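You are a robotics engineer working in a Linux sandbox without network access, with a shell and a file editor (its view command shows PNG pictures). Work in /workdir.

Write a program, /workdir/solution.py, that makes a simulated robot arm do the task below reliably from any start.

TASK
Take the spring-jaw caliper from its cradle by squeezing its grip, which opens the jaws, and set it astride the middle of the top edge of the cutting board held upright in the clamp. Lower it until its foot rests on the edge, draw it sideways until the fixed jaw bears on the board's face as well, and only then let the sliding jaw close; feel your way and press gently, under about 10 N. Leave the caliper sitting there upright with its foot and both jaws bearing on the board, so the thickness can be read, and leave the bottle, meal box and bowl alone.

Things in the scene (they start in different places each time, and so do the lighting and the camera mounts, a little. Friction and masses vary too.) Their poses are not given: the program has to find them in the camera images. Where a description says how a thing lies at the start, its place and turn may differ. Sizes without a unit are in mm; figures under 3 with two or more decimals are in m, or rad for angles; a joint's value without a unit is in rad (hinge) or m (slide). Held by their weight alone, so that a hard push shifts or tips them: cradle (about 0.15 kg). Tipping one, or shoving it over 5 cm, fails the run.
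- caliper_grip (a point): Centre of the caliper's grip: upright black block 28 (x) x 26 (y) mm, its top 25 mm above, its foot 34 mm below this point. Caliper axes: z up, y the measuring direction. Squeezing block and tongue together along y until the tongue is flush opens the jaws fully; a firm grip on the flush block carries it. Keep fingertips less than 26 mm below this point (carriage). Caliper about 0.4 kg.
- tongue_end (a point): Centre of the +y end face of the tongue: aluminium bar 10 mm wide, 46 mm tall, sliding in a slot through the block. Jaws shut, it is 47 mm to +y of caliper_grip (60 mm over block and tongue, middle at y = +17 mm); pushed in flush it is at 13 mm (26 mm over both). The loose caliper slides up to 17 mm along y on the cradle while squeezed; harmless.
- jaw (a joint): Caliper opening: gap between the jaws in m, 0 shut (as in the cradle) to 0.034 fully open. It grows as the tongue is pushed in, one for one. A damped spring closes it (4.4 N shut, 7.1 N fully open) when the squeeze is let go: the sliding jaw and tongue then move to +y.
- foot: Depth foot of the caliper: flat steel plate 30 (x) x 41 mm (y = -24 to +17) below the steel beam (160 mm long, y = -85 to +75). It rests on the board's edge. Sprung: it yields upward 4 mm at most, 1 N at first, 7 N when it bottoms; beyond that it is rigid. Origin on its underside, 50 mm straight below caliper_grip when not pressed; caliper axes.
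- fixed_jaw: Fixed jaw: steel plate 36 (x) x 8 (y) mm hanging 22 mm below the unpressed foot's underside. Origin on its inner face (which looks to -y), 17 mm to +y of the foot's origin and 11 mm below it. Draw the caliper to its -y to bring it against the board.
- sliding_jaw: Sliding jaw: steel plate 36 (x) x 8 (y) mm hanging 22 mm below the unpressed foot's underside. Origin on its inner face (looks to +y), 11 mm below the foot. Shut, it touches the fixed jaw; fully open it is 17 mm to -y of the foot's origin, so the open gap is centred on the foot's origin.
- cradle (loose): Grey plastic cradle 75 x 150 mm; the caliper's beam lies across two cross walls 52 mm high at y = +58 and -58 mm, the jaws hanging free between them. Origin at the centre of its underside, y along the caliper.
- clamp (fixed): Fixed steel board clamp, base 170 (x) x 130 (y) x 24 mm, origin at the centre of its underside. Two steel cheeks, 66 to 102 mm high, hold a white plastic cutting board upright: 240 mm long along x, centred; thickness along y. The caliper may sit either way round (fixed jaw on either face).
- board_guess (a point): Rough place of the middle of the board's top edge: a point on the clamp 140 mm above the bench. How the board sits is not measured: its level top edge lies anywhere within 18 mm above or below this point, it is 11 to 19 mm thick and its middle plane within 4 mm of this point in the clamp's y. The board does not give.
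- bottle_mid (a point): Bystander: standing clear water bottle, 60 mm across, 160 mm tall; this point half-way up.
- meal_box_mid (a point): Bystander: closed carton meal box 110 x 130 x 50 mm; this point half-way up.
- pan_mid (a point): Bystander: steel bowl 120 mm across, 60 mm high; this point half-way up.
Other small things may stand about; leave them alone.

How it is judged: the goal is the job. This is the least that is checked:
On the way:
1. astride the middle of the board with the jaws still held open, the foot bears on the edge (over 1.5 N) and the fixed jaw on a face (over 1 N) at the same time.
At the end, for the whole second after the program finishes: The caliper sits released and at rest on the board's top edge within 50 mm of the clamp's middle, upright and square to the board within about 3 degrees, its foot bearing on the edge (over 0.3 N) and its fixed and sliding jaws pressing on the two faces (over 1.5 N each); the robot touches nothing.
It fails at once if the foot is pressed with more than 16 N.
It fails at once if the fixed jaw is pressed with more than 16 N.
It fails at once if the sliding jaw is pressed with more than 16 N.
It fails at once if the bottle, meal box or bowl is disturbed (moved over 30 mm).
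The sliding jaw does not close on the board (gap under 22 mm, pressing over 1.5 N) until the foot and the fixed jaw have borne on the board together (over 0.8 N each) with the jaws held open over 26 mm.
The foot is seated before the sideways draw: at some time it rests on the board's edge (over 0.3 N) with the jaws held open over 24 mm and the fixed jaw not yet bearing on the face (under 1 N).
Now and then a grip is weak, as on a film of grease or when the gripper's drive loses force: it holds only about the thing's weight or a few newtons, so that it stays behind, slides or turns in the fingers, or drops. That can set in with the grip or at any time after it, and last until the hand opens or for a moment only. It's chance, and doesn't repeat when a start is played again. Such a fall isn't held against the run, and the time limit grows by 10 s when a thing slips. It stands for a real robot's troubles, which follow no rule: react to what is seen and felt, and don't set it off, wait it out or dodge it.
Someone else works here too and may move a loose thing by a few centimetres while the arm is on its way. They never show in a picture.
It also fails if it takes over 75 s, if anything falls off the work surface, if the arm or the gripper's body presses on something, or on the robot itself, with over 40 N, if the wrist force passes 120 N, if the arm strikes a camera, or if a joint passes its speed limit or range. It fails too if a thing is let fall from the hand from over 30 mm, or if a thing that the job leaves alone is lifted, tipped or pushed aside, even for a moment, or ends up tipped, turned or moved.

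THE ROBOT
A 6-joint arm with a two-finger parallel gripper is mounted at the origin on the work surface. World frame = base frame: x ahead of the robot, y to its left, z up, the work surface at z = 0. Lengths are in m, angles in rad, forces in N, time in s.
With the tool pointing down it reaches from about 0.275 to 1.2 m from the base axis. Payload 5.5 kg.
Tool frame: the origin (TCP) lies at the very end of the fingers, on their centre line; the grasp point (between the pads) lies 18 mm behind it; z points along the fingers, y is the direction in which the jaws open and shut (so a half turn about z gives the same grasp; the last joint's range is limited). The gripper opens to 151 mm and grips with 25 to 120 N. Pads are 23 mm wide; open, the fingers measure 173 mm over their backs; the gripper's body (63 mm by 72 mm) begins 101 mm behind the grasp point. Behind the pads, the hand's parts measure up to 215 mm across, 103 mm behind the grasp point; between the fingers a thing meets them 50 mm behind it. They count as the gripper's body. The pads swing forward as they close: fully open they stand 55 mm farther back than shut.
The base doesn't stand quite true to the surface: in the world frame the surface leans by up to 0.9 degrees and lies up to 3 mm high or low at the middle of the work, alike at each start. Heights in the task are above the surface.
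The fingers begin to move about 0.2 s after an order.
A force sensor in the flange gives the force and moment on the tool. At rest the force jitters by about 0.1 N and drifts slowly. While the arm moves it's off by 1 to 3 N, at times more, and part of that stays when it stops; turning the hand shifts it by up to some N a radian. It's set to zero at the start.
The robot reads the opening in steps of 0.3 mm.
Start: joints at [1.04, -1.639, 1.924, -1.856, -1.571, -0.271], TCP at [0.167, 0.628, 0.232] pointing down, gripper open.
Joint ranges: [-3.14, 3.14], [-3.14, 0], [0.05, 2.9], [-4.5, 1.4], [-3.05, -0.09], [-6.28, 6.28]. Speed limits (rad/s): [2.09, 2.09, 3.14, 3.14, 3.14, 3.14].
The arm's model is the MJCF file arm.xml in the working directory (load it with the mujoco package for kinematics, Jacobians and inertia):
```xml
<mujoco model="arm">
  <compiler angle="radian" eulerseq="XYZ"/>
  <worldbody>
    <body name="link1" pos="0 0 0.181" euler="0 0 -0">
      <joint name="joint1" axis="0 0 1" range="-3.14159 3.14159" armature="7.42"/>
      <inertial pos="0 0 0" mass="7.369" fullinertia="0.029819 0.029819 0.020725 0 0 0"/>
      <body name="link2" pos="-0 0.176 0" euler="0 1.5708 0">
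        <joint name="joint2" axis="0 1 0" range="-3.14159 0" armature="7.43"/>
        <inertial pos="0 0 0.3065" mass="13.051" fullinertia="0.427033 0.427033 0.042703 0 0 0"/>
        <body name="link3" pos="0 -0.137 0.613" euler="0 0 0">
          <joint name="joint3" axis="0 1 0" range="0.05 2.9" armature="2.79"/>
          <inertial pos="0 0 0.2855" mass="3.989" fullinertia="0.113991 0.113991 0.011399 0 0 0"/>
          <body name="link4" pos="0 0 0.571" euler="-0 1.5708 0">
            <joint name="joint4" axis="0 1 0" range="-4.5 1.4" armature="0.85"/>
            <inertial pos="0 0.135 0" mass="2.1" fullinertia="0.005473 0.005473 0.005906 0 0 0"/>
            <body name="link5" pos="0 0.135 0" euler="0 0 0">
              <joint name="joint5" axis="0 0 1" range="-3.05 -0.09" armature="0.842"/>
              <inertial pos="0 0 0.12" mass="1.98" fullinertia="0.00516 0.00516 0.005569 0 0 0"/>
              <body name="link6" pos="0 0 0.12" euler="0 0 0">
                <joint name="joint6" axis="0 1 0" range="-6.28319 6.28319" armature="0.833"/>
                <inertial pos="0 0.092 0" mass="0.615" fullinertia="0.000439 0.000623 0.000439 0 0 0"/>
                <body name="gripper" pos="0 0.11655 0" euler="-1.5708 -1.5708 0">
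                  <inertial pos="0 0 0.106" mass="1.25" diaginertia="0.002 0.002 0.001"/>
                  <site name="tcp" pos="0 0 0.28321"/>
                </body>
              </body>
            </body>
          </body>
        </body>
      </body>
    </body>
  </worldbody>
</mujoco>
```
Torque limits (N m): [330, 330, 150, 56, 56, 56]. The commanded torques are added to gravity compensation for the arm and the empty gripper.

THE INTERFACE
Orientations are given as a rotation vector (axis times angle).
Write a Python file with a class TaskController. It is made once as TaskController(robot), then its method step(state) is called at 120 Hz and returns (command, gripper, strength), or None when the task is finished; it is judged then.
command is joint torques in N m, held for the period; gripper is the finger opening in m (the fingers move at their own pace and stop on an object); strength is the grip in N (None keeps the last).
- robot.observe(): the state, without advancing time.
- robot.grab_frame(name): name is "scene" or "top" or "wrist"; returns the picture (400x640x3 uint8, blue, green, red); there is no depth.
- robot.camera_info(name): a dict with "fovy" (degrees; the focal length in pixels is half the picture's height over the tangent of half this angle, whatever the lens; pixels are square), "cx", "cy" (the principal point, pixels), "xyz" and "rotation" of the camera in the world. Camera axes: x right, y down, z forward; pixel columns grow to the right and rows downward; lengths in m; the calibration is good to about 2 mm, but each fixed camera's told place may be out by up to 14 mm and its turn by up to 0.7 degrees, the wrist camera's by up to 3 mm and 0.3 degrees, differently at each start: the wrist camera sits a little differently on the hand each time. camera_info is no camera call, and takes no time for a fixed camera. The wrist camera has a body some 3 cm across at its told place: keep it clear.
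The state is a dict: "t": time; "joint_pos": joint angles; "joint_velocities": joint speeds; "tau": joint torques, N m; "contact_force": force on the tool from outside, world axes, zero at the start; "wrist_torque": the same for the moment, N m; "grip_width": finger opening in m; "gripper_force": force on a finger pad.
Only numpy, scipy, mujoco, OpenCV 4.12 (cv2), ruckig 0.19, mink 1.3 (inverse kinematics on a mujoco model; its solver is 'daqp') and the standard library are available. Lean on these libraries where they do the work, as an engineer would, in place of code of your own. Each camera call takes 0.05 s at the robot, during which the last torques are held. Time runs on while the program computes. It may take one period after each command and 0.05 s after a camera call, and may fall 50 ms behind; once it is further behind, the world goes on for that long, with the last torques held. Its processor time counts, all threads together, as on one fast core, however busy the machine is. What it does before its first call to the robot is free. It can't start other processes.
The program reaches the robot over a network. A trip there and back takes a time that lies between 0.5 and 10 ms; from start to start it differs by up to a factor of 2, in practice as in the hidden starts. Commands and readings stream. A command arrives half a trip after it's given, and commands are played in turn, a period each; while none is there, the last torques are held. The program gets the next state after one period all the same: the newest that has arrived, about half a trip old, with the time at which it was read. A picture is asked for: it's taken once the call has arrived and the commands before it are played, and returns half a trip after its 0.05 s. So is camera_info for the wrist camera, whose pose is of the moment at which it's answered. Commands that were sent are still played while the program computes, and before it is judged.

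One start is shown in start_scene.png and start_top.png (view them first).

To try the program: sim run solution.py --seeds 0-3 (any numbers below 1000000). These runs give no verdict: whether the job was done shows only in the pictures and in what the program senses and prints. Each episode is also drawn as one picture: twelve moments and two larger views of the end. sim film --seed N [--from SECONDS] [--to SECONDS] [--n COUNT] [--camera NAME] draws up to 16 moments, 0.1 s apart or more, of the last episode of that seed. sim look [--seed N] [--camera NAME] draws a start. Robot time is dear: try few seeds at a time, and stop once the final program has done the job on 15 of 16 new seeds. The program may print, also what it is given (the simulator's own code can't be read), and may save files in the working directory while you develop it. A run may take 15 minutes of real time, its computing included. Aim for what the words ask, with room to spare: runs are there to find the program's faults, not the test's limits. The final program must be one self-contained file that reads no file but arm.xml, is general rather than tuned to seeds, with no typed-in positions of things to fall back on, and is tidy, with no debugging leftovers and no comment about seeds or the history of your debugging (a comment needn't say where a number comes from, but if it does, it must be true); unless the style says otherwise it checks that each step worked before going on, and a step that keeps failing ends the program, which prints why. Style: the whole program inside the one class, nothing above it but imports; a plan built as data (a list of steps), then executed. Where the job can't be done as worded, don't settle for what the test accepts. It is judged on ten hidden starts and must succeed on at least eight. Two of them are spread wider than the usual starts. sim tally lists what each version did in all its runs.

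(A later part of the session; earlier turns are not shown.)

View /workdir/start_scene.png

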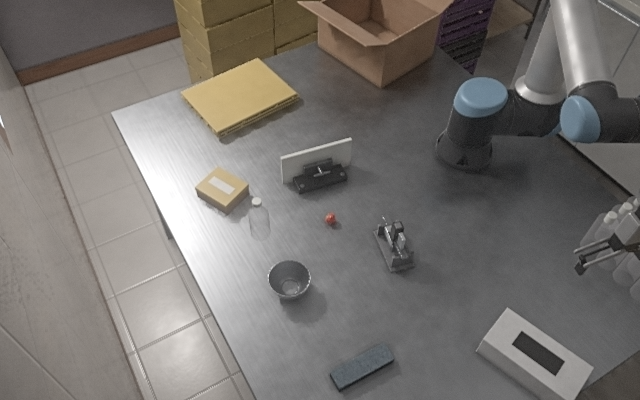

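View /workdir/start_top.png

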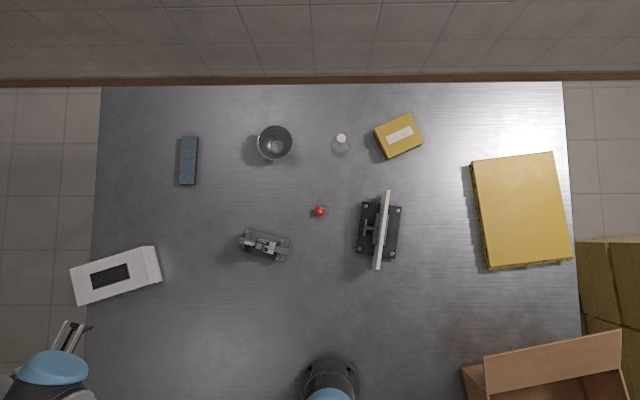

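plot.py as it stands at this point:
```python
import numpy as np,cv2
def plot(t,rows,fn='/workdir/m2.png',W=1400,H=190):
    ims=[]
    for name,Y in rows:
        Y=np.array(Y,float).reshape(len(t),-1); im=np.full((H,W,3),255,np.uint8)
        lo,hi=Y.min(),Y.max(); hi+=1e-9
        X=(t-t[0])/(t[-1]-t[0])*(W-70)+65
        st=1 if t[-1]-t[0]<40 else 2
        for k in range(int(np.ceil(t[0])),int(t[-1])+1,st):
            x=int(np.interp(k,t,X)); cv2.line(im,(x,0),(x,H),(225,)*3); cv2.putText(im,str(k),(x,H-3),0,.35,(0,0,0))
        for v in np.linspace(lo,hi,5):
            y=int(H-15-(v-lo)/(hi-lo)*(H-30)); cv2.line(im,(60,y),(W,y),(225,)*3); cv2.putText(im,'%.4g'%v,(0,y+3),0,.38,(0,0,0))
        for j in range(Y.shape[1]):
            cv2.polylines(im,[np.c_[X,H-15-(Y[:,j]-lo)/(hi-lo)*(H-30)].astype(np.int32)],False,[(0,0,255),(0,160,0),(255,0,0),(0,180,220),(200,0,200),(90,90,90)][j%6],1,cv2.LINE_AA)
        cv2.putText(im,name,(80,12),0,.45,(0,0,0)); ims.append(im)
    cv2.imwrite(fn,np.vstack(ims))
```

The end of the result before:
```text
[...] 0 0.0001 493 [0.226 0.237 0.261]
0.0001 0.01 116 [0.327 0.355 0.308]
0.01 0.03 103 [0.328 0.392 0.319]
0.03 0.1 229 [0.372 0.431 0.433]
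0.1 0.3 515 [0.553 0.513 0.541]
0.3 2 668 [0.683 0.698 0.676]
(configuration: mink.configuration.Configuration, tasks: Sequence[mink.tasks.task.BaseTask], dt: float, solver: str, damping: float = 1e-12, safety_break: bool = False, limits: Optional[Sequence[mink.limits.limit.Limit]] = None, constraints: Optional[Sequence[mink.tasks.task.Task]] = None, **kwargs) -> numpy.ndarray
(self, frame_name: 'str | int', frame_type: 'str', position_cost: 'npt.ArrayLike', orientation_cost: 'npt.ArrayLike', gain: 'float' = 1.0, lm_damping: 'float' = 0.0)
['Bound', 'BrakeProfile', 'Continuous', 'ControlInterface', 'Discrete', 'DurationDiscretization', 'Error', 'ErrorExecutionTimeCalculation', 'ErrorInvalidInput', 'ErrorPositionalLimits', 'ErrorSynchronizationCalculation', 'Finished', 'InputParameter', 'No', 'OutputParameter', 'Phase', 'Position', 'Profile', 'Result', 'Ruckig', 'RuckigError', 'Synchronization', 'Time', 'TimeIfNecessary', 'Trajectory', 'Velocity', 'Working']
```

```bash
cd /workdir; cat > solution.py <<'E'
import cv2
import mink
import mujoco
import numpy as np
import ruckig
from scipy.optimize import least_squares


class TaskController:
    """Sets the spring-jaw caliper astride the cutting board.

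    Every step of the plan is a generator that yields once per control period.
    A pose is (x, y, z, yaw, pitch): the y axis of the hand and of the caliper stays level.
    """

    class Failed(Exception):
        """A step's check did not pass."""

    DT = 1 / 120
    OMEGA = 25.0                 # servo bandwidth, rad/s
    VISCOUS = 0.6                # joint friction per unit of armature, 1/s
    ATTEMPTS = 4

    FAST, MEDIUM = (0.45, 1.2, 1.2), (0.15, 0.6, 0.8)   # m/s, m/s^2, rad/s
    TRAVEL_Z = 0.27

    OPEN, FLUSH, STRENGTH = 0.085, 0.026, 70.0
    LINK = 0.080                 # radius on which the pads swing
    TIP_DEPTH = 0.019            # fingertips below the grip point
    GRIP_Z, FOOT_DROP, JAW_DROP, HALF_GAP = 0.094, 0.050, 0.022, 0.017

    # Level rectangles whose edges are looked for, in mm:
    # (z, x0, x1, y0, y1, +1 bright / -1 dark, sides used, points per side)
    CALIPER = [(-34, -9, 9, -85, -42, 1, "xX", 12), (-34, -9, 9, 50, 75, 1, "xX", 7),
               (-34, -9, 9, -85, 75, 1, "yY", 5), (-30, -18, 18, -40, -19, 1, "xXy", 5),
               (18, -4.5, 4.5, 22, 47, 1, "xX", 6), (18, -4.5, 4.5, 22, 47, 1, "y", 3),
               (25, -9, 9, -9, 9, 1, "xXyY", 7)]
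    CRADLED = [(-34, -9, 9, -85, -42, 1, "xX", 5), (-34, -9, 9, 48, 75, 1, "xX", 3),
               (18, -4.5, 4.5, 22, 47, 1, "xX", 3), (18, -4.5, 4.5, 22, 47, 1, "y", 1),
               (-30, -18, 18, -40, -19, 1, "xX", 2), (25, -14, 14, -13, 13, -1, "y", 3),
               (-88, -37.5, 37.5, -75, 75, -1, "xX", 8), (-88, -37.5, 37.5, -75, 75, -1, "yY", 4)]
    CLAMP = [(24, -85, 85, -65, 65, -1, "yY", 10), (24, -85, 85, -65, -30, -1, "xX", 3),
             (24, -85, 85, 30, 65, -1, "xX", 3), (140, -110, 110, -8, 8, 1, "yY", 12)]

    def __init__(self, robot):
        self.robot = robot
        self.model = mujoco.MjModel.from_xml_path("arm.xml")
        self.data = mujoco.MjData(self.model)
        self.ik = mink.Configuration(self.model)
        self.ik_task = mink.FrameTask("tcp", "site", position_cost=1.0, orientation_cost=0.5)
        self.ik_limits = [mink.ConfigurationLimit(self.model)]
        self.state = robot.observe()

        self.q, self.qd = np.array(self.state["joint_pos"]), np.zeros(6)
        self.ik.update(self.q)
        xyz, R = self.hand()
        self.pose = np.r_[xyz, np.arctan2(R[1, 0], R[0, 0]), 0.0]
        self.path, self.path_in, self.path_out = ruckig.Ruckig(5, self.DT), ruckig.InputParameter(5), ruckig.OutputParameter(5)
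        self.path_in.current_position = self.pose.tolist()
        self.aim(self.pose, self.FAST)
        self.opening, self.steady, self.arrived = 0.151, False, True
        self.effort, self.wrist = np.zeros(6), np.zeros(3)
        self.load = np.zeros(3)
        self.zero = np.zeros((2, 3))

        # (step, where to take the plan up again if its check fails)
        self.plan = [
            (self.survey, self.survey),
            (self.measure_board, self.survey),
            (self.locate_caliper, self.locate_caliper),
            (self.approach_caliper, self.locate_caliper),
            (self.squeeze, self.locate_caliper),
            (self.lift, self.locate_caliper),
            (self.carry, self.locate_caliper),
            (self.seat_foot, self.carry),
            (self.draw_sideways, self.carry),
            (self.release, self.locate_caliper),
            (self.inspect, self.locate_caliper),
        ]
        self.program = self.execute()

    # ------------------------------------------------------------------ execution

    def execute(self):
        steps = [step for step, _ in self.plan]
        failures = [0] * len(steps)
        index = 0
        while index < len(steps):
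            step, fallback = self.plan[index]
            try:
                note = yield from step()
                print(f"{self.state['t']:5.1f} s  {step.__name__}: {note or 'ok'}")
                index += 1
            except self.Failed as reason:
                print(f"{self.state['t']:5.1f} s  {step.__name__} failed: {reason}")
                return

    def require(self, condition, reason):
        if not condition:
            raise self.Failed(reason)

    def step(self, state):
        self.state = state
        self.wrist += 0.2 * (state["contact_force"] - self.wrist)
        try:
            next(self.program)
        except StopIteration:
            return None
        return self.servo(), self.opening, self.STRENGTH

    # ------------------------------------------------------------------ steps

    def survey(self):
        view = yield from self.photo("top")
        self.opening = self.OPEN
        centre, reach = np.array([0.55, 0.0, 0.0]), (0.32, 0.50)
        (score, self.clamp), *_ = yield from self.search(view, self.CLAMP, centre, reach, 0.003, self.angles(0, 90, 4))
        self.require(score > 0.4, "no clamp in the top view")
        found = yield from self.search(view, self.CRADLED, centre + (0, 0, self.GRIP_Z), reach, 0.003, self.angles(0, 180, 4))
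        self.caliper = [pose for _, pose in found if np.linalg.norm((pose - self.clamp)[:2]) > 0.1][0]
        return f"clamp {self.clamp.round(3)}, caliper {self.caliper.round(3)}"

    def measure_board(self):
        self.opening = 0.151
        yield from self.move(self.offset(self.clamp, (0.0, 0.007, self.TRAVEL_Z)), self.FAST)
        view = yield from self.photo("wrist")
        (score, clamp), *_ = yield from self.search(view, self.CLAMP, self.clamp[:3], (0.04, 0.04), 0.0015, self.angles(self.clamp[3], 6, 1))
        board = np.r_[clamp[:2], 0.140, clamp[3], 0.015]
        board, _ = yield from self.fit([view], self.board_edges, board, (0.01, 0.01, 0.01, 0.05, 0.004), (6, 4, 3))
        views = []
        for side in (0.0, 0.07):
            place = np.r_[board[:2], self.TRAVEL_Z, board[3], 0.0]
            yield from self.move(self.offset(place, (0.0, side - 0.007, 0.0)), self.FAST)
            views.append((yield from self.photo("wrist")))
            board, support = yield from self.fit(views, self.board_edges, board, (0.01, 0.01, 0.01, 0.05, 0.004), (5, 3, 2))
        self.require(support > 0.5, "the board's top edge is not clear in the wrist views")
        self.board, self.thickness = np.r_[board[:4], 0.0], board[4]
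        return f"{board.round(4)}, support {support:.2f}"

    def locate_caliper(self):
        self.opening = self.OPEN
        hand = self.facing(self.caliper)
        hand[2] = 0.20
        above = self.offset(hand, (-0.07, -0.007, 0.0))
        yield from self.move(np.r_[above[:2], self.TRAVEL_Z, above[3:]], self.FAST)
        yield from self.move(above, self.FAST)
        support = yield from self.sight_caliper(0.07, self.angles(0, 180, 3))
        return f"{self.caliper.round(4)}, support {support:.2f}"

    def sight_caliper(self, reach, yaws):
        view = yield from self.photo("wrist")
        (score, pose), *_ = yield from self.search(view, self.CALIPER, self.caliper[:3], (reach, reach), 0.001, yaws)
        pose, support = yield from self.fit([view], lambda p: self.placed(self.CALIPER, p), pose, (0.01, 0.01, 0.01, 0.1, 1e-4), (4, 3, 2))
        self.require(support > 0.5, "the caliper is not clear in the wrist view")
        self.caliper = pose
        return support

    def grasp_pose(self):
        return self.facing(self.offset(self.caliper, (0.0, 0.017, -self.TIP_DEPTH - self.retreat(self.FLUSH))))

    def approach_caliper(self):
        yield from self.move(self.grasp_pose() + (0, 0, 0.055, 0, 0), self.FAST)
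        support = yield from self.sight_caliper(0.05, self.angles(self.caliper[3], 30, 3))
        note = f"{self.caliper.round(4)}, support {support:.2f}"
        yield from self.move(self.grasp_pose() + (0, 0, 0.055, 0, 0), self.MEDIUM)
        yield from self.tare()
        yield from self.move(self.grasp_pose(), self.MEDIUM)
        yield from self.photo("wrist")
        return note

    def squeeze(self):
        self.side = np.sign(np.cos(self.caliper[3] - self.pose[3]))
        self.opening = 0.0
        yield from self.wait(1.5)
        self.require(abs(self.state["grip_width"] - self.FLUSH) < 0.002, f"width {self.state['grip_width']}")
        yield from self.photo("wrist")
        self.held = np.array([0.0, 0.0, self.TIP_DEPTH + self.retreat(self.FLUSH)])

    def over_board(self, foot_height):
        return self.offset(self.board, np.array([0, 0, foot_height + self.FOOT_DROP]) - self.held)

    def lift(self):
        yield from self.move(self.pose + (0, 0, 0.015, 0, 0), self.MEDIUM)
        yield from self.photo("wrist")
        yield from self.move(np.r_[self.pose[:2], self.over_board(0.05)[2], self.pose[3:]], self.MEDIUM)
        yield from self.photo("wrist")
        return f"{self.force().round(2)}"

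    def carry(self):
        yield from self.move(self.over_board(0.05), self.FAST)
        yield from self.move(self.over_board(0.030), self.MEDIUM)
        yield from self.photo("wrist")

    def seat_foot(self):
        yield from self.tare()
        touched = yield from self.move(self.over_board(-0.010), (0.01, 0.1, 0.2), lambda: self.force()[2] > 2.0)
        self.require(touched, "no edge under the foot")
        yield from self.press(np.array([np.nan, np.nan, 4.0]), 0.8)
        return f"foot {1000 * (self.pose - self.over_board(0))[2]:.1f} mm, {self.force().round(2)}"

    def draw_sideways(self):
        start = self.pose
        touched = yield from self.move(self.offset(self.pose, (0, -self.side * 0.022, 0)), (0.005, 0.1, 0.2), lambda: self.side * self.force()[1] > 4.5)
        self.require(touched, "no face against the fixed jaw")
        yield from self.press(np.array([np.nan, self.side * 5.0, 4.0]), 0.8)
        yield from self.photo("wrist")
        return f"drawn {1000 * np.linalg.norm((self.pose - start)[:2]):.1f} mm, expected {1000 * (self.HALF_GAP - self.thickness / 2):.1f}, {self.force().round(2)}"

    def release(self):
        start, first = self.pose, self.state["grip_width"]
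        closed = self.FLUSH + 2 * self.HALF_GAP - self.thickness
        self.opening = first
        for _ in range(int(3.0 / self.DT)):
            self.opening += 0.015 * self.DT
            width = min(self.state["grip_width"], closed)
            self.aim(self.offset(start, (0, self.side * (width - first) / 2, self.retreat(first) - self.retreat(width))), self.MEDIUM)
            yield
        self.opening = self.OPEN
        yield from self.wait(0.6)
        yield from self.photo("wrist")
        yield from self.move(self.pose + (0, 0, 0.06, 0, 0), self.MEDIUM)

    def inspect(self):
        yield from self.photo("wrist")
        yield from self.move(self.offset(self.pose, (-0.06, 0, 0.03)), self.MEDIUM)
        yield from self.photo("wrist")

    # ------------------------------------------------------------------ motion

    def hand(self):
        self.data.qpos[:] = self.state["joint_pos"]
        mujoco.mj_kinematics(self.model, self.data)
        return self.data.site_xpos[0].copy(), self.data.site_xmat[0].reshape(3, 3) * (1, -1, -1)

    def servo(self):
        """Advances the reference one period and pulls the joints after it with a damped spring."""
        self.arrived = self.path.update(self.path_in, self.path_out) == ruckig.Result.Finished
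        self.path_out.pass_to_input(self.path_in)
        self.pose = np.array(self.path_out.new_position)
        self.ik_task.set_target(mink.SE3.from_rotation_and_translation(
            mink.SO3.from_matrix(self.turn(*self.pose[3:]) * (1, -1, -1)), self.pose[:3]))
        qd = mink.solve_ik(self.ik, [self.ik_task], self.DT, "daqp", damping=1e-6, limits=self.ik_limits)
        self.ik.integrate_inplace(qd, self.DT)
        pull = (self.OMEGA ** 2 * (self.q - self.state["joint_pos"])
                + 1.7 * self.OMEGA * (self.qd - self.state["joint_velocities"]))
        qdd = np.clip((qd - self.qd) / self.DT, -15, 15)
        self.q, self.qd = self.ik.q, qd

        model, data = self.model, self.data
        data.qpos[:], data.qvel[:] = self.q, 0
        mujoco.mj_forward(model, data)
        gravity = data.qfrc_bias.copy()
        feedback, jacobian = np.zeros(6), np.zeros((6, 6))
        mujoco.mj_mulM(model, data, feedback, pull)
        mujoco.mj_jacSite(model, data, jacobian[:3], jacobian[3:], 0)
        data.qvel[:], data.qacc[:] = qd, qdd
        mujoco.mj_inverse(model, data)
        forward = data.qfrc_inverse - gravity + self.VISCOUS * model.dof_armature * qd

        self.effort += 0.1 * (feedback - self.effort)
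        self.load += 0.2 * (-np.linalg.solve(jacobian.T, self.effort)[:3] - self.load)
        return self.effort.copy() if self.steady else forward + feedback

    def aim(self, pose, limits):
        speed, acceleration, spin = limits
        self.path_in.control_interface = ruckig.ControlInterface.Position
        self.path_in.synchronization = ruckig.Synchronization.Phase
        self.path_in.target_position, self.path_in.target_velocity = list(pose), [0.0] * 5
        self.path_in.max_velocity = [speed] * 3 + [spin] * 2
        self.path_in.max_acceleration = [acceleration] * 3 + [3 * spin] * 2
        self.path_in.max_jerk = [10 * acceleration] * 3 + [30 * spin] * 2
        self.arrived = False

    def glide(self, velocity):
        self.path_in.control_interface = ruckig.ControlInterface.Velocity
        self.path_in.synchronization = ruckig.Synchronization.No
        self.path_in.target_velocity = [*velocity, 0.0, 0.0]
        self.path_in.max_acceleration, self.path_in.max_jerk = [1.5] * 5, [40.0] * 5
        self.arrived = False

    def halt(self):
        self.glide(np.zeros(3))
        while not self.arrived:
            yield

    def move(self, pose, limits, until=lambda: False):
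        """Moves straight to the pose; stops short and returns True once `until` holds."""
        self.aim(pose, limits)
        while not self.arrived:
            yield
            if until():
                yield from self.halt()
                return True
        return False

    def wait(self, seconds):
        for _ in range(round(seconds / self.DT)):
            yield

    def tare(self):
        yield from self.wait(0.2)
        readings = []
        for _ in range(30):
            readings.append((self.wrist.copy(), self.load.copy()))
            yield
        self.zero = np.mean(readings, axis=0)

    def force(self):
        return (self.load - self.zero[1]) @ self.turn(self.pose[3])

    def press(self, wanted, seconds):
        for _ in range(round(seconds / self.DT)):
            error = np.nan_to_num(self.force() - wanted)
            self.glide(self.turn(self.pose[3]) @ np.clip(error * (0, 0.0008, 0.002), -0.005, 0.005))
            yield
        yield from self.halt()

    # ------------------------------------------------------------------ geometry

    @staticmethod
    def turn(yaw, pitch=0.0):
        cy, sy, cp, sp = np.cos(yaw), np.sin(yaw), np.cos(pitch), np.sin(pitch)
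        return np.array([[cy * cp, -sy, cy * sp], [sy * cp, cy, sy * sp], [-sp, 0.0, cp]])

    @staticmethod
    def angles(middle, spread_degrees, step_degrees):
        return middle + np.radians(np.arange(-spread_degrees, spread_degrees + 0.1, step_degrees))

    def offset(self, pose, local):
        return np.r_[pose[:3] + self.turn(*pose[3:]) @ local, pose[3:]]

    @staticmethod
    def facing(pose):
        """The same grasp, half a turn round if that brings the wrist camera to the far side."""
        return np.r_[pose[:3], np.arctan(np.tan(pose[3])), 0.0]

    def retreat(self, width):
        """How far the fingertips stand behind the TCP at this opening."""
        return self.LINK - np.sqrt(self.LINK ** 2 - (width / 2) ** 2)

    # ------------------------------------------------------------------ vision

    def photo(self, name):
        yield from self.wait(0.12)
        self.steady = True
        yield
        self.steady = False
        picture, info = self.robot.grab_frame(name), self.robot.camera_info(name)
        yield
        grey = cv2.cvtColor(picture, cv2.COLOR_BGR2GRAY).astype(np.float32)
        smooth = cv2.GaussianBlur(grey, (0, 0), 0.8)
        return {"picture": picture, "log": np.log(grey + 10), "xyz": np.array(info["xyz"]),
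                "slope": cv2.merge([cv2.Sobel(smooth, cv2.CV_32F, *d, scale=1 / 8) for d in ((1, 0), (0, 1))]),
                "R": cv2.Rodrigues(np.array(info["rotation"]))[0],
                "f": grey.shape[0] / 2 / np.tan(np.radians(info["fovy"] / 2)),
                "centre": np.array([info["cx"], info["cy"]]), "hand": self.hand()}

    @staticmethod
    def project(view, points):
        p = (points - view["xyz"]) @ view["R"]
        return p[:, :2] / p[:, 2:] * view["f"] + view["centre"]

    @staticmethod
    def outline(faces):
        """Points on the faces' edges (m), and at each the direction towards the darker side."""
        rows = []
        for z, x0, x1, y0, y1, shade, sides, count in faces:
            for u in (0.05 + 0.9 * (i + 0.5) / count for i in range(count)):
                x, y = x0 + u * (x1 - x0), y0 + u * (y1 - y0)
                edges = {"x": (x0, y, z, -shade, 0, 0), "X": (x1, y, z, shade, 0, 0),
                         "y": (x, y0, z, 0, -shade, 0), "Y": (x, y1, z, 0, shade, 0)}
                rows += [edges[side] for side in sides]
        rows = np.array(rows, float)
        return rows[:, :3] / 1000, rows[:, 3:]

    def placed(self, faces, pose):
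        """The faces' edge points and edge directions in the world."""
        points, normals = self.outline(faces)
        R = self.turn(*pose[3:5])
        return points @ R.T + pose[:3], normals[:, [1, 0, 2]] * (-1, 1, 0) @ R.T

    def board_edges(self, board):
        half = 500 * board[4]
        faces = [(0, -120, 120, -half, half, 1, "yY", 30), (0, -120, 120, -half, half, 1, "xX", 4)]
        return self.placed(faces, np.r_[board[:4], 0.0])

    def search(self, view, faces, centre, reach, cell, yaws):
        """Slides and turns the faces over the bench; returns the three best (score, pose)."""
        points, normals = self.outline(faces)
        half = np.ceil(np.array(reach) / cell).astype(int)
        pad = int(np.hypot(points[:, 0], points[:, 1]).max() / cell) + 2
        nx, ny = 2 * half + 1
        corner = centre[:2] - (half + pad) * cell
        K = np.array([[view["f"], 0, view["centre"][0]], [0, view["f"], view["centre"][1]], [0, 0, 1]])
        slopes = {}
        for z in np.unique(points[:, 2]):
            origin = np.r_[corner, centre[2] + z] - view["xyz"]
            H = K @ view["R"].T @ np.column_stack([(cell, 0, 0), (0, cell, 0), origin])
            flat = cv2.warpPerspective(view["log"], H, (nx + 2 * pad, ny + 2 * pad),
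                                       flags=cv2.INTER_LINEAR | cv2.WARP_INVERSE_MAP, borderMode=cv2.BORDER_REPLICATE)
            flat = cv2.GaussianBlur(flat, (0, 0), 0.8)
            gx, gy = (cv2.Sobel(flat, cv2.CV_32F, *d, scale=1 / 8) for d in ((1, 0), (0, 1)))
            size = cv2.magnitude(gx, gy) + 0.04
            slopes[z] = gx / size, gy / size
            yield
        best, best_yaw = np.full((ny, nx), -1, np.float32), np.zeros((ny, nx), np.float32)
        for count, yaw in enumerate(yaws):
            R = self.turn(yaw)
            cells = np.rint((points @ R.T)[:, :2] / cell).astype(int) + pad
            score = np.zeros((ny, nx), np.float32)
            for (i, j), z, normal in zip(cells, points[:, 2], normals @ R.T):
                for slope, weight in zip(slopes[z], normal):
                    cv2.scaleAdd(slope[j:j + ny, i:i + nx], -weight / len(points), score, score)
            best_yaw[score > best] = yaw
            np.maximum(best, score, out=best)
            if count % 2:
                yield
        found = []
        for _ in range(3):
            j, i = np.unravel_index(best.argmax(), best.shape)
            xy = centre[:2] + (np.array([i, j]) - half) * cell
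            found.append((float(best[j, i]), np.r_[xy, centre[2], best_yaw[j, i], 0.0]))
            cv2.circle(best, (int(i), int(j)), int(0.08 / cell), -1, -1)
        return found

    def trace(self, view, points, tangents, span):
        """The strongest bright-to-dark edge within `span` pixels of each point: place, normal, weight."""
        uv = self.project(view, points)
        along = self.project(view, points + 0.001 * tangents) - uv
        normal = along[:, ::-1] * (-1, 1) / np.linalg.norm(along, axis=1, keepdims=True)
        shifts = np.arange(-span, span + 0.01, 0.125)
        samples = (uv[:, None] + shifts[:, None] * normal[:, None]).astype(np.float32)
        drop = -np.einsum("ijk,ik->ij", cv2.remap(view["slope"], samples, None, cv2.INTER_CUBIC), normal)
        peak = drop.argmax(axis=1)
        weight = np.clip((drop.max(axis=1) - 1.0) / 4.0, 0, 1) * (peak > 0) * (peak < len(shifts) - 1)
        return uv + shifts[peak, None] * normal, normal, weight

    def fit(self, views, edges, guess, spread, spans):
        """Fits edges(parameters) to the views; returns the parameters and the share of edge points seen."""
        value, spread = guess, np.array(spread)
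        for span in spans:
            traced = [self.trace(view, *edges(value), span) for view in views]
            weights = np.concatenate([weight for _, _, weight in traced])

            def misses(parameters):
                points = edges(parameters)[0]
                return np.concatenate([((self.project(view, points) - uv) * normal).sum(axis=1)
                                       for view, (uv, normal, _) in zip(views, traced)])

            value = least_squares(lambda p: np.r_[weights * misses(p), 0.5 * (p - guess) / spread], value,
                                  x_scale=spread, loss="cauchy", f_scale=0.2 * span, max_nfev=6).x
            yield
        return value, np.mean((weights > 0.2) & (abs(misses(value)) < 1.0))
E
cat > dev.txt <<'E'


import pickle, time
_Base = TaskController
class TaskController(_Base):
    def __init__(s, robot):
        super().__init__(robot); s._log=[]; s._views=[]; s._fits=[]
    def photo(s, name):
        v = yield from super().photo(name)
        s._views.append(dict({k:x for k,x in v.items() if k not in('log','slope')}, name=name, t=s.state['t'], width=s.state['grip_width'])); v['n']=len(s._views)-1
        return v
    def fit(s, views, edges, *a, **k):
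        r = yield from super().fit(views, edges, *a, **k)
        for v in views: s._fits.append((v['n'], edges(r[0])[0], r))
        return r
    def dump(s):
        pickle.dump((s._log,s._views,s._fits), open(s._fn,'wb'))
    def step(s, st):
        if not s._log: s._fn='d/run_%.0f.pkl'%(time.time()*1000); print(s._fn)
        t=time.process_time()
        try: r = super().step(st)
        except Exception: s.dump(); raise
        s._log.append(dict(st, pose=s.pose, q=s.q, load=s.load.copy(), wrist=s.wrist.copy(), zero=s.zero, opening=s.opening, cpu=time.process_time()-t))
        if r is None: s.dump()
        return r
E
cat > show.py <<'E'
import sys,pickle,glob,cv2,numpy as np
from plot import plot
def load(k):
    return pickle.load(open(k if k.endswith('pkl') else sorted(glob.glob('d/run_*'))[int(k)],'rb'))
def proj(v,P):
    p=(P-v['xyz'])@v['R']; return p[:,:2]/p[:,2:]*v['f']+v['centre']
if __name__=='__main__':
    log,views,fits=load(sys.argv[1])
    I=[]
    for n,v in enumerate(views):
        im=cv2.convertScaleAbs(v['picture'],alpha=1.3)
        for k,P,r in [f for f in fits if f[0]==n][-1:]:
            for u in proj(v,P):
                if 0<u[0]<639 and 0<u[1]<399: im[int(u[1]+.5),int(u[0]+.5)]=(0,255,0)
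        cv2.putText(im,'%d t=%.1f'%(n,v['t']),(5,15),0,.5,(0,255,255)); I.append(im)
    I=I[1:]
    while len(I)%3: I.append(I[0]*0)
    cv2.imwrite('m.png',np.vstack([np.hstack(I[i:i+3]) for i in range(0,len(I),3)]))
    t0,t1=(float(sys.argv[2]),float(sys.argv[3])) if len(sys.argv)>2 else (0,99)
    log=[l for l in log if t0<=l['t']<=t1]
    A=lambda k:np.array([l[k] for l in log]); P=A('pose'); c,s=np.cos(P[:,3]),np.sin(P[:,3])
    loc=lambda F:np.c_[c*F[:,0]+s*F[:,1],c*F[:,1]-s*F[:,0],F[:,2]]
    plot(A('t'),[('pos mm',1e3*loc(P[:,:3]-P[0,:3])),('load',loc(A('load')-A('zero')[:,1])),('wrist',loc(A('wrist')-A('zero')[:,0])),('width',1e3*np.c_[A('grip_width'),A('opening')]),('gf',A('gripper_force')),('cpu ms',1e3*A('cpu'))])
E
cat solution.py dev.txt > dev.py; sim run dev.py --seeds 0; python show.py -1
```

View /workdir/m.png

```text
seed 0: ran (30.36 s, 0.15 s of it while the program computed)
  peaks (forces smoothed over 0.04 s; joint_speed as a share of its limit): {'wrist_N': 55.2, 'joint_speed': 0.44}
  printed:
    d/run_1799221300903.pkl
      0.8 s  survey: clamp [ 0.622  0.279  0.    -0.454  0.   ], caliper [ 0.547 -0.216  0.094  0.14   0.   ]
      4.3 s  measure_board: [ 0.6233  0.276   0.1234 -0.4319  0.0112], support 0.82
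      7.5 s  locate_caliper: [ 0.5446 -0.2171  0.0955  0.1298  0.    ], support 0.88
     10.0 s  approach_caliper: [ 0.5447 -0.2174  0.0917  0.1317  0.    ], support 0.82
     11.7 s  squeeze: ok
     13.6 s  lift: [ 0.11 -0.09 -4.28]
     15.8 s  carry: ok
     19.7 s  seat_foot: foot 4.9 mm, [-0.69 -0.49  3.98]
     23.3 s  draw_sideways: drawn 13.9 mm, expected 11.4, [-0.08  4.98  4.25]
     27.8 s  release: ok
     28.9 s  inspect: ok
seed 0 drawn, picture: /workdir/pics/film_4_0.png
1 run
```

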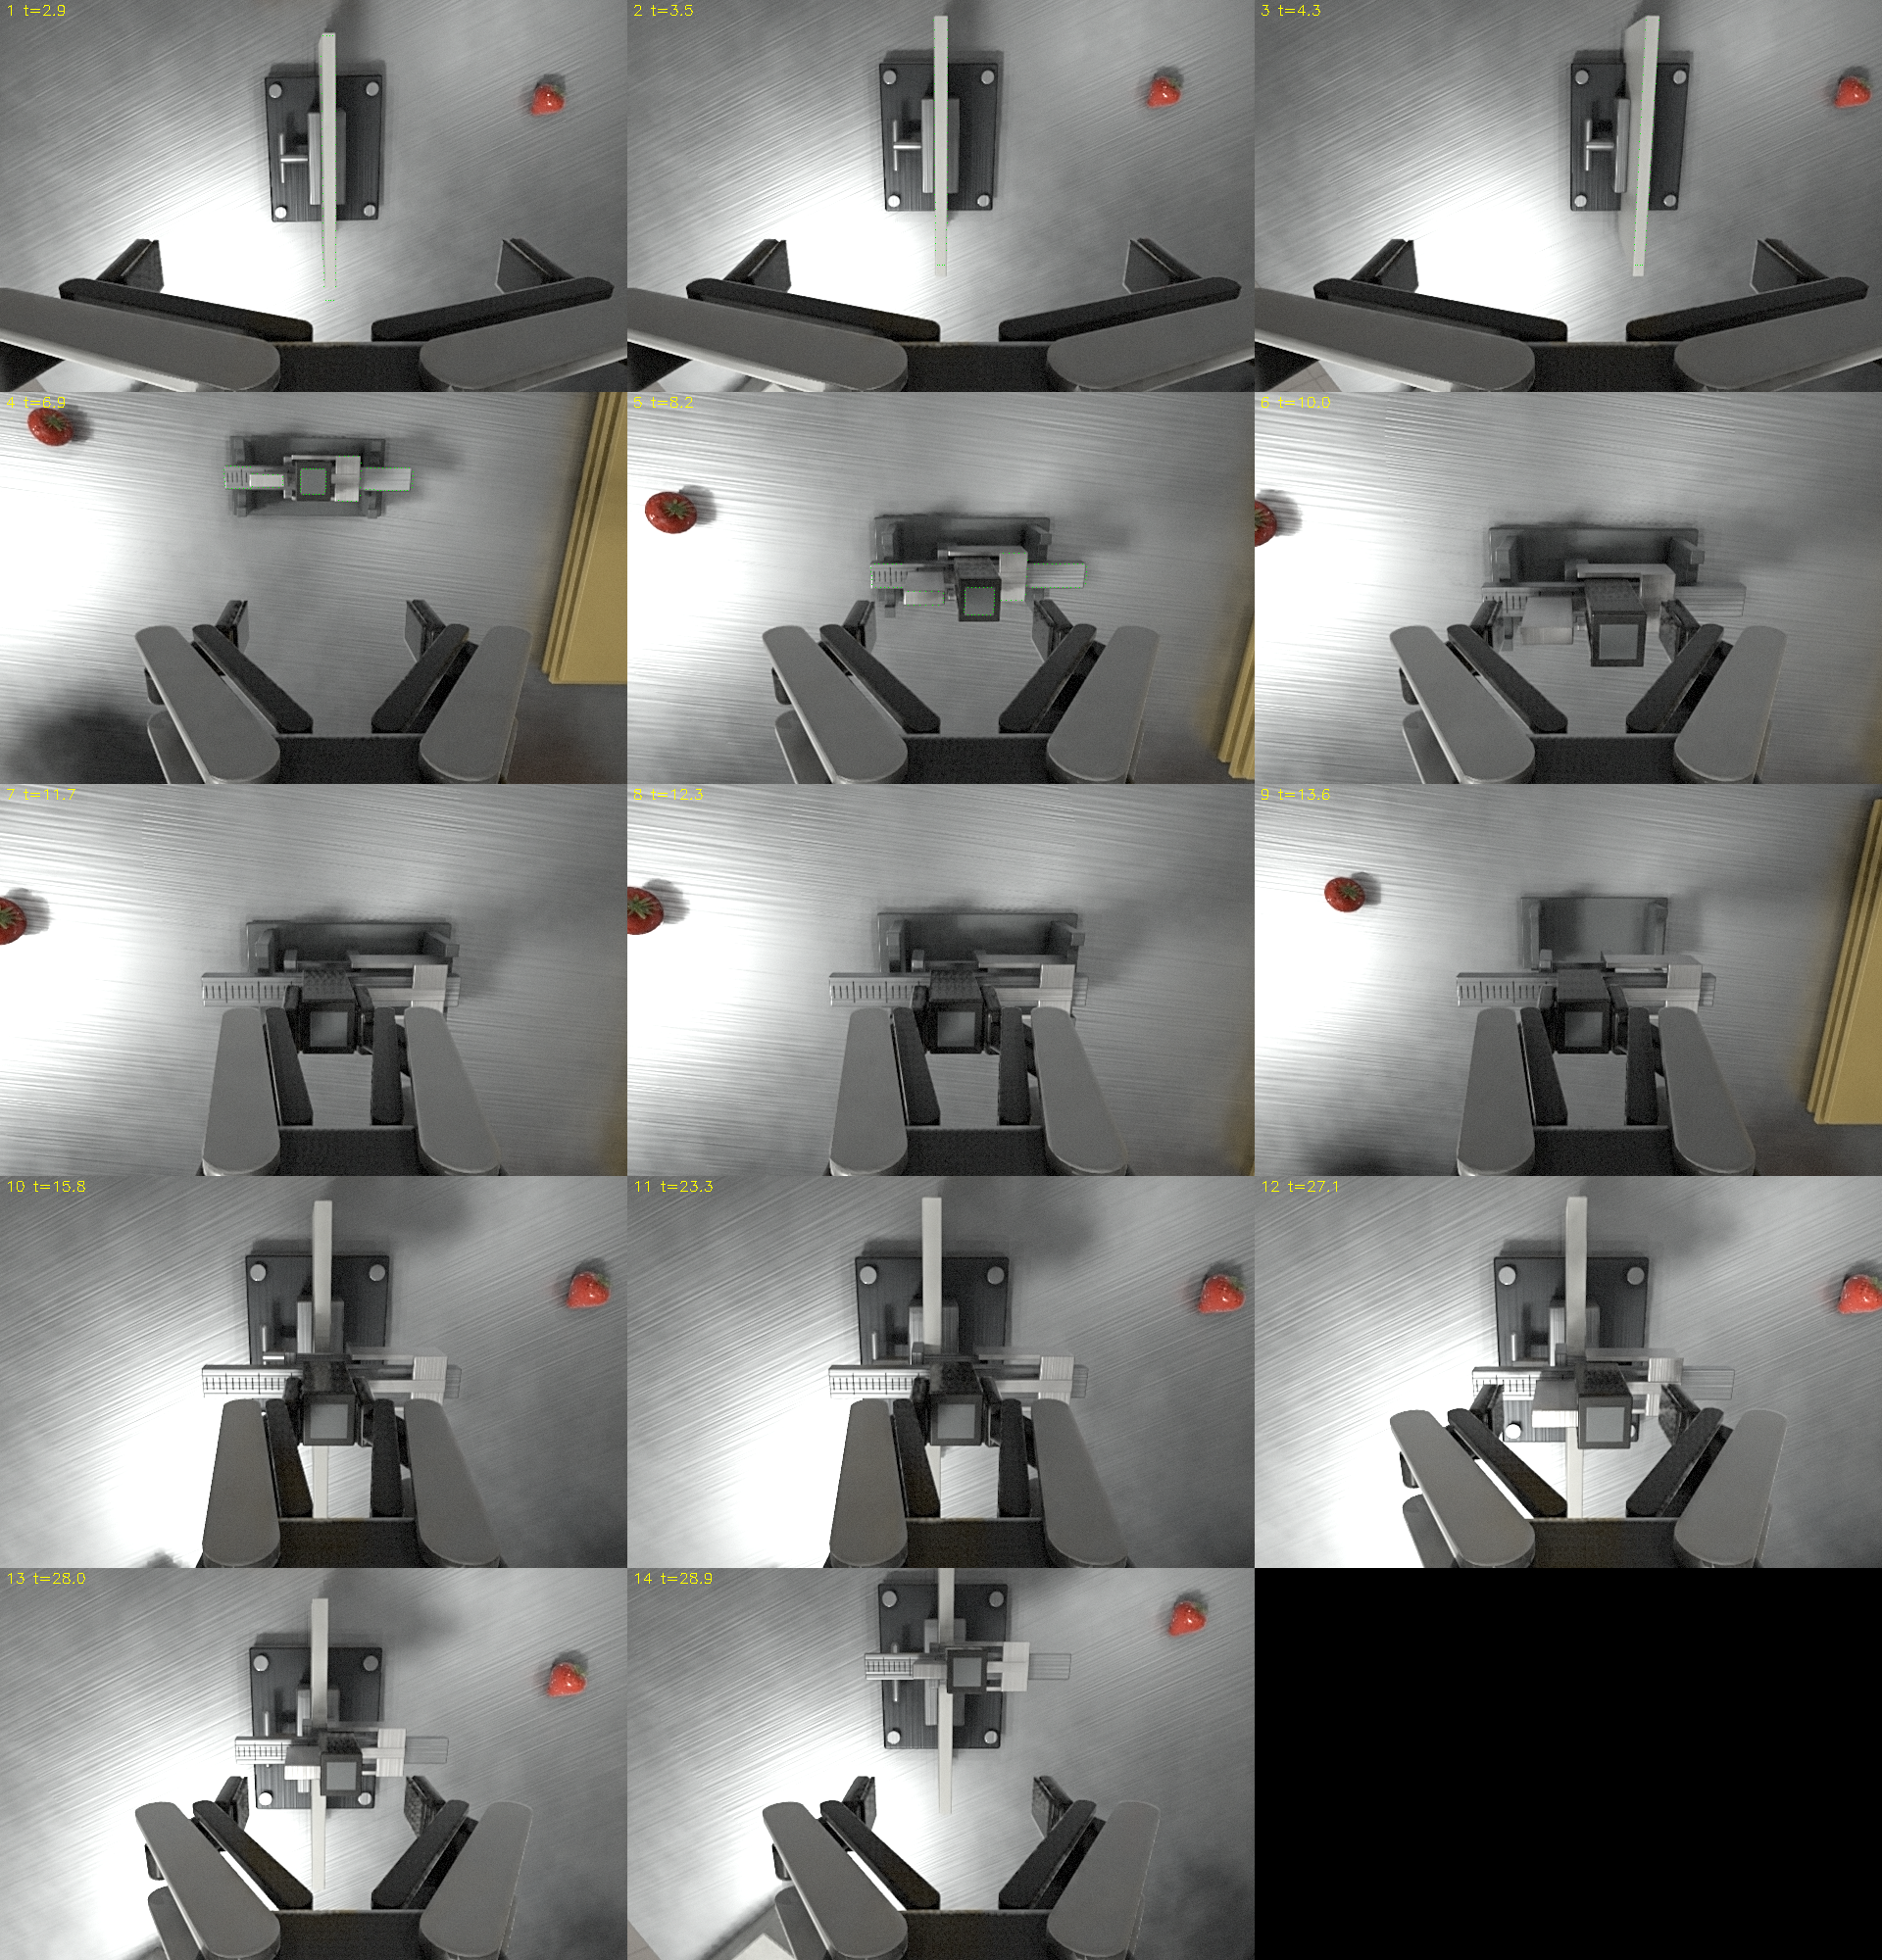

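View /workdir/m2.png

```bash
cd /workdir; cp m2.png m3.png; python show.py -1 15 29; mv m2.png m4.png; cp m3.png m2.png; python - <<'E'
from show import *
log,views,fits=load('-1')
for l in log:
    if 10.1<l['t']<11.0: print(round(l['t'],3),round(l['grip_width']*1e3,1),round(l['gripper_force'],1),l['contact_force'].round(1))
E
```

View /workdir/m4.png

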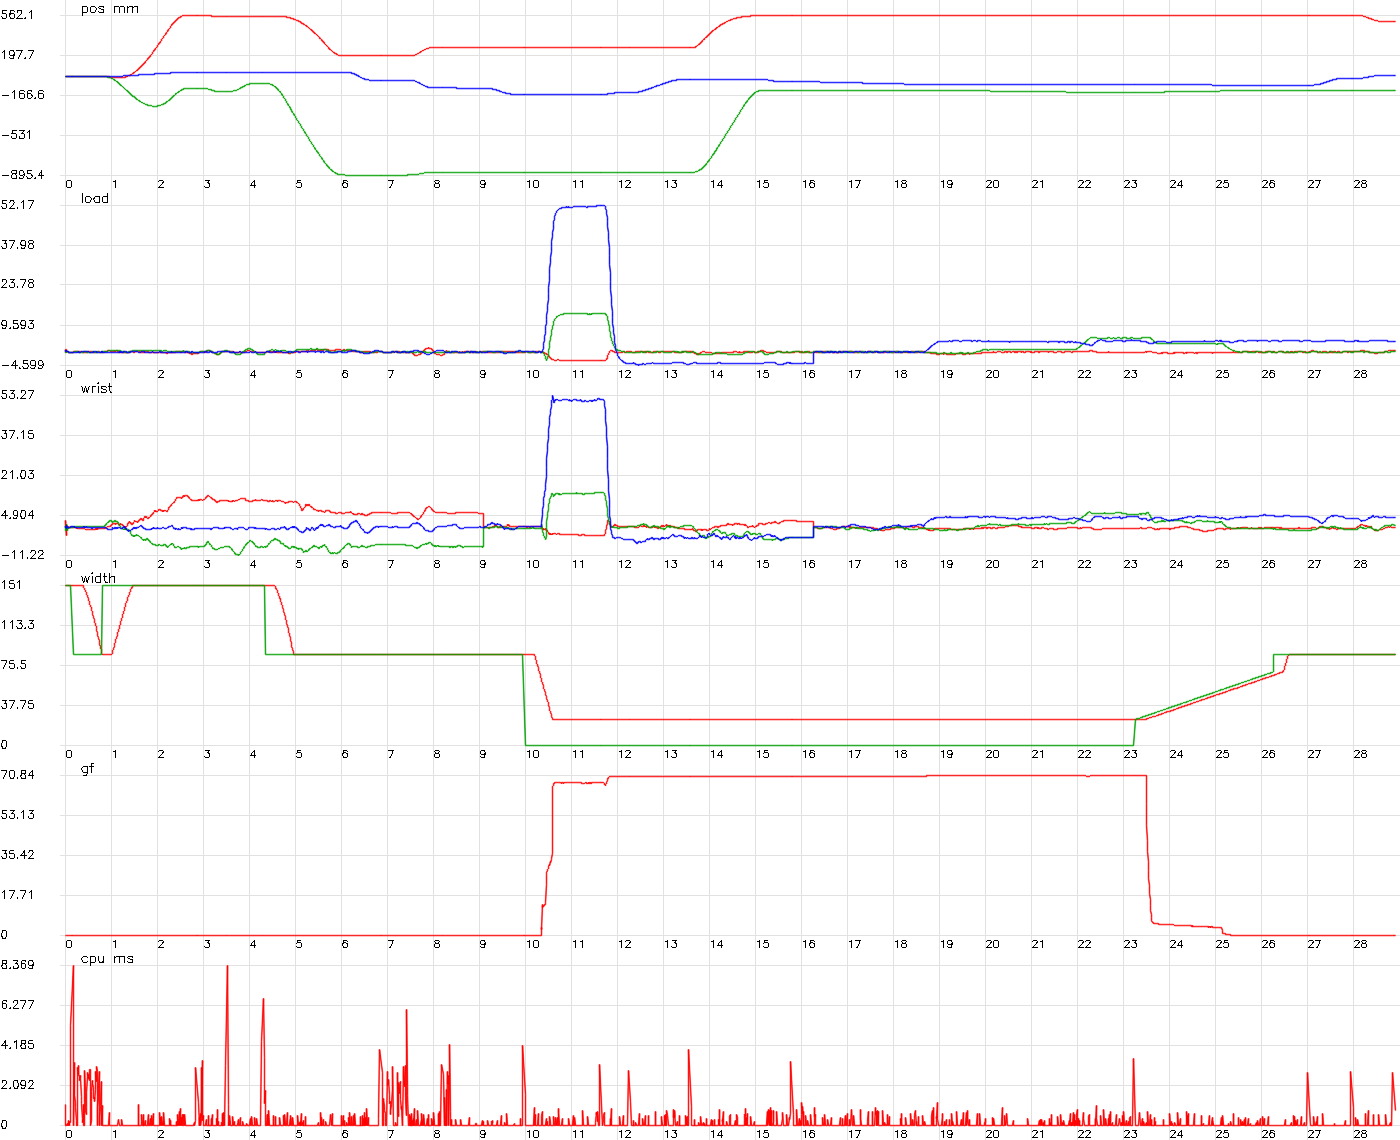

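```text
10.108 84.9 0.0 [ 6.6 -7.3  0.4]
10.117 84.9 0.0 [ 7.1 -7.1  0.2]
10.125 84.9 0.0 [ 7.  -7.   0.3]
10.133 84.9 0.0 [ 7.1 -7.5  0.3]
10.142 84.9 0.0 [ 6.9 -7.3  0.4]
10.15 84.9 0.0 [ 7.1 -7.4  0.5]
10.158 84.9 0.0 [ 7.1 -7.1  0.6]
10.167 84.9 0.0 [ 6.8 -6.9  0.3]
10.175 84.9 0.0 [ 7.2 -7.3  0.3]
10.183 84.9 0.0 [ 7.  -7.6  0.2]
10.192 84.9 0.0 [ 7.1 -7.2  0.7]
10.2 84.9 0.0 [ 6.9 -7.4  0.4]
10.208 84.3 0.0 [ 7.2 -7.4 -0. ]
10.217 83.5 0.0 [ 6.9 -7.6  0.2]
10.225 82.3 0.0 [ 7.  -7.2  0.2]
10.233 81.1 0.0 [ 7.2 -7.4  0. ]
10.242 79.9 0.0 [ 7.  -7.6  0.4]
10.25 78.7 0.0 [ 6.6 -7.5  0.2]
10.258 77.2 0.0 [ 6.9 -7.3 -0.1]
10.267 76.0 0.0 [ 7.  -7.2 -0.1]
10.275 74.8 0.0 [ 7.  -7.8  0.3]
10.283 73.4 0.0 [ 7.1 -7.3  0.1]
10.292 72.2 0.0 [ 7.2 -7.6  0.2]
10.3 70.7 0.0 [ 7.3 -7.8  0.4]
10.308 69.5 0.0 [ 7.1 -7.8  0.1]
10.317 68.0 0.0 [ 6.9 -7.7  0. ]
10.325 66.8 0.0 [ 7.  -7.4  0.2]
10.333 65.3 0.0 [ 7.  -7.6  0. ]
10.342 64.2 0.0 [ 7.1 -7.4  0.2]
10.35 62.7 0.0 [ 7.  -7.6  0.1]
10.358 61.5 3.2 [ 5.  -4.2  7. ]
10.367 60.0 2.3 [ 7.1 -2.6  3.7]
10.375 59.1 13.5 [  5.5 -17.   16.7]
10.383 57.6 12.2 [  4.8 -10.9  16.8]
10.392 56.4 12.5 [  7.  -13.5  14.8]
10.4 55.2 12.5 [ 6.4 -9.7 16.1]
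10.408 53.8 13.0 [  6.3 -12.6  16.9]
10.417 52.6 13.2 [  6.4 -12.8  17.7]
10.425 51.1 13.4 [  7.1 -13.3  18.3]
10.433 49.9 13.7 [  7.1 -13.   19.4]
10.442 48.4 14.0 [  6.5 -12.1  20.7]
10.45 47.2 14.4 [  6.5 -13.3  21.9]
10.458 46.0 22.1 [ 3.4 -5.7 32.9]
10.467 44.8 26.8 [ 4.1  7.6 39.2]
10.475 43.7 27.7 [ 4.   3.1 40.8]
10.483 42.2 28.5 [ 2.1  5.6 43.5]
10.492 41.0 29.1 [ 2.8  2.7 44.7]
10.5 39.8 29.2 [ 1.6  5.8 44.5]
10.508 38.3 29.5 [ 2.4  4.3 46.7]
10.517 37.1 30.3 [ 1.7  7.  46. ]
10.525 35.6 31.1 [ 1.4  5.4 49.4]
10.533 34.5 31.1 [ 1.6  6.7 48.1]
10.542 33.0 30.9 [ 3.1  4.3 49.4]
10.55 31.8 32.4 [ 1.3  7.5 52.3]
10.558 30.6 32.2 [ 2.4  5.7 52. ]
10.567 29.1 33.2 [ 1.3  7.6 54.3]
10.575 27.9 33.4 [ 2.2  7.  54.8]
10.583 26.4 33.7 [ 2.1  7.2 55.2]
10.592 25.2 35.9 [ 2.8  7.6 54.7]
10.6 24.4 65.7 [ 1.   5.9 59.8]
10.608 24.4 66.3 [ 3.9  1.3 44. ]
10.617 24.4 66.7 [ 3.   3.  46.9]
10.625 24.4 67.3 [ 2.4  5.3 49.5]
10.633 24.4 67.3 [ 2.3  6.1 50.3]
10.642 24.4 67.5 [ 2.   6.5 51.9]
10.65 24.4 67.7 [ 2.  7. 53.]
10.658 24.4 67.7 [ 2.1  6.5 51.8]
10.667 24.4 67.5 [ 2.1  6.3 51.2]
10.675 24.4 67.5 [ 1.9  5.9 52.3]
10.683 24.4 67.5 [ 2.1  5.9 52.2]
10.692 24.4 67.5 [ 2.2  6.1 51.1]
10.7 24.4 67.5 [ 2.4  6.2 51.1]
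10.708 24.4 67.5 [ 2.2  6.  51.2]
10.717 24.4 67.4 [ 2.4  6.  50.5]
10.725 24.4 67.3 [ 2.2  5.6 50.3]
10.733 24.4 67.3 [ 2.3  5.7 50.6]
10.742 24.4 67.3 [ 2.5  5.8 51.6]
10.75 24.4 67.3 [ 2.   6.1 51.4]
10.758 24.4 67.4 [ 2.1  5.8 50.9]
10.767 24.4 67.3 [ 2.1  5.9 51.2]
10.775 24.4 67.3 [ 2.1  5.7 50.9]
10.783 24.4 67.3 [ 2.1  5.6 51.3]
10.792 24.4 67.3 [ 1.9  5.9 51.3]
10.8 24.4 67.3 [ 2.   6.1 51.3]
10.808 24.4 67.3 [ 2.1  6.1 52. ]
10.817 24.4 67.3 [ 2.   6.2 52.3]
10.825 24.4 67.4 [ 1.9  6.  51.4]
10.833 24.4 67.3 [ 2.   5.8 50.8]
10.842 24.4 67.3 [ 2.1  6.1 51.3]
10.85 24.4 67.3 [ 1.8  6.4 51.9]
10.858 24.4 67.4 [ 2.1  6.5 52.1]
10.867 24.4 67.4 [ 2.   6.3 51.3]
10.875 24.4 67.4 [ 2.   6.1 51.3]
10.883 24.4 67.4 [ 1.9  6.1 51.7]
10.892 24.4 67.4 [ 2.1  6.  51.4]
10.9 24.4 67.4 [ 2.2  6.1 51.1]
10.908 24.4 67.4 [ 2.3  6.2 50.8]
10.917 24.4 67.4 [ 2.1  6.4 51.1]
10.925 24.4 67.4 [ 1.9  6.3 51.4]
10.933 24.4 67.4 [ 2.1  5.8 50.8]
10.942 24.4 67.3 [ 2.1  5.6 50.8]
10.95 24.4 67.3 [ 2.   5.9 51.2]
10.958 24.4 67.3 [ 2.   6.3 51.3]
10.967 24.4 67.4 [ 2.   6.5 51.6]
10.975 24.4 67.4 [ 2.   6.1 50.8]
10.983 24.4 67.4 [ 2.3  6.2 50.6]
10.992 24.4 67.4 [ 2.   6.3 50.6]
```

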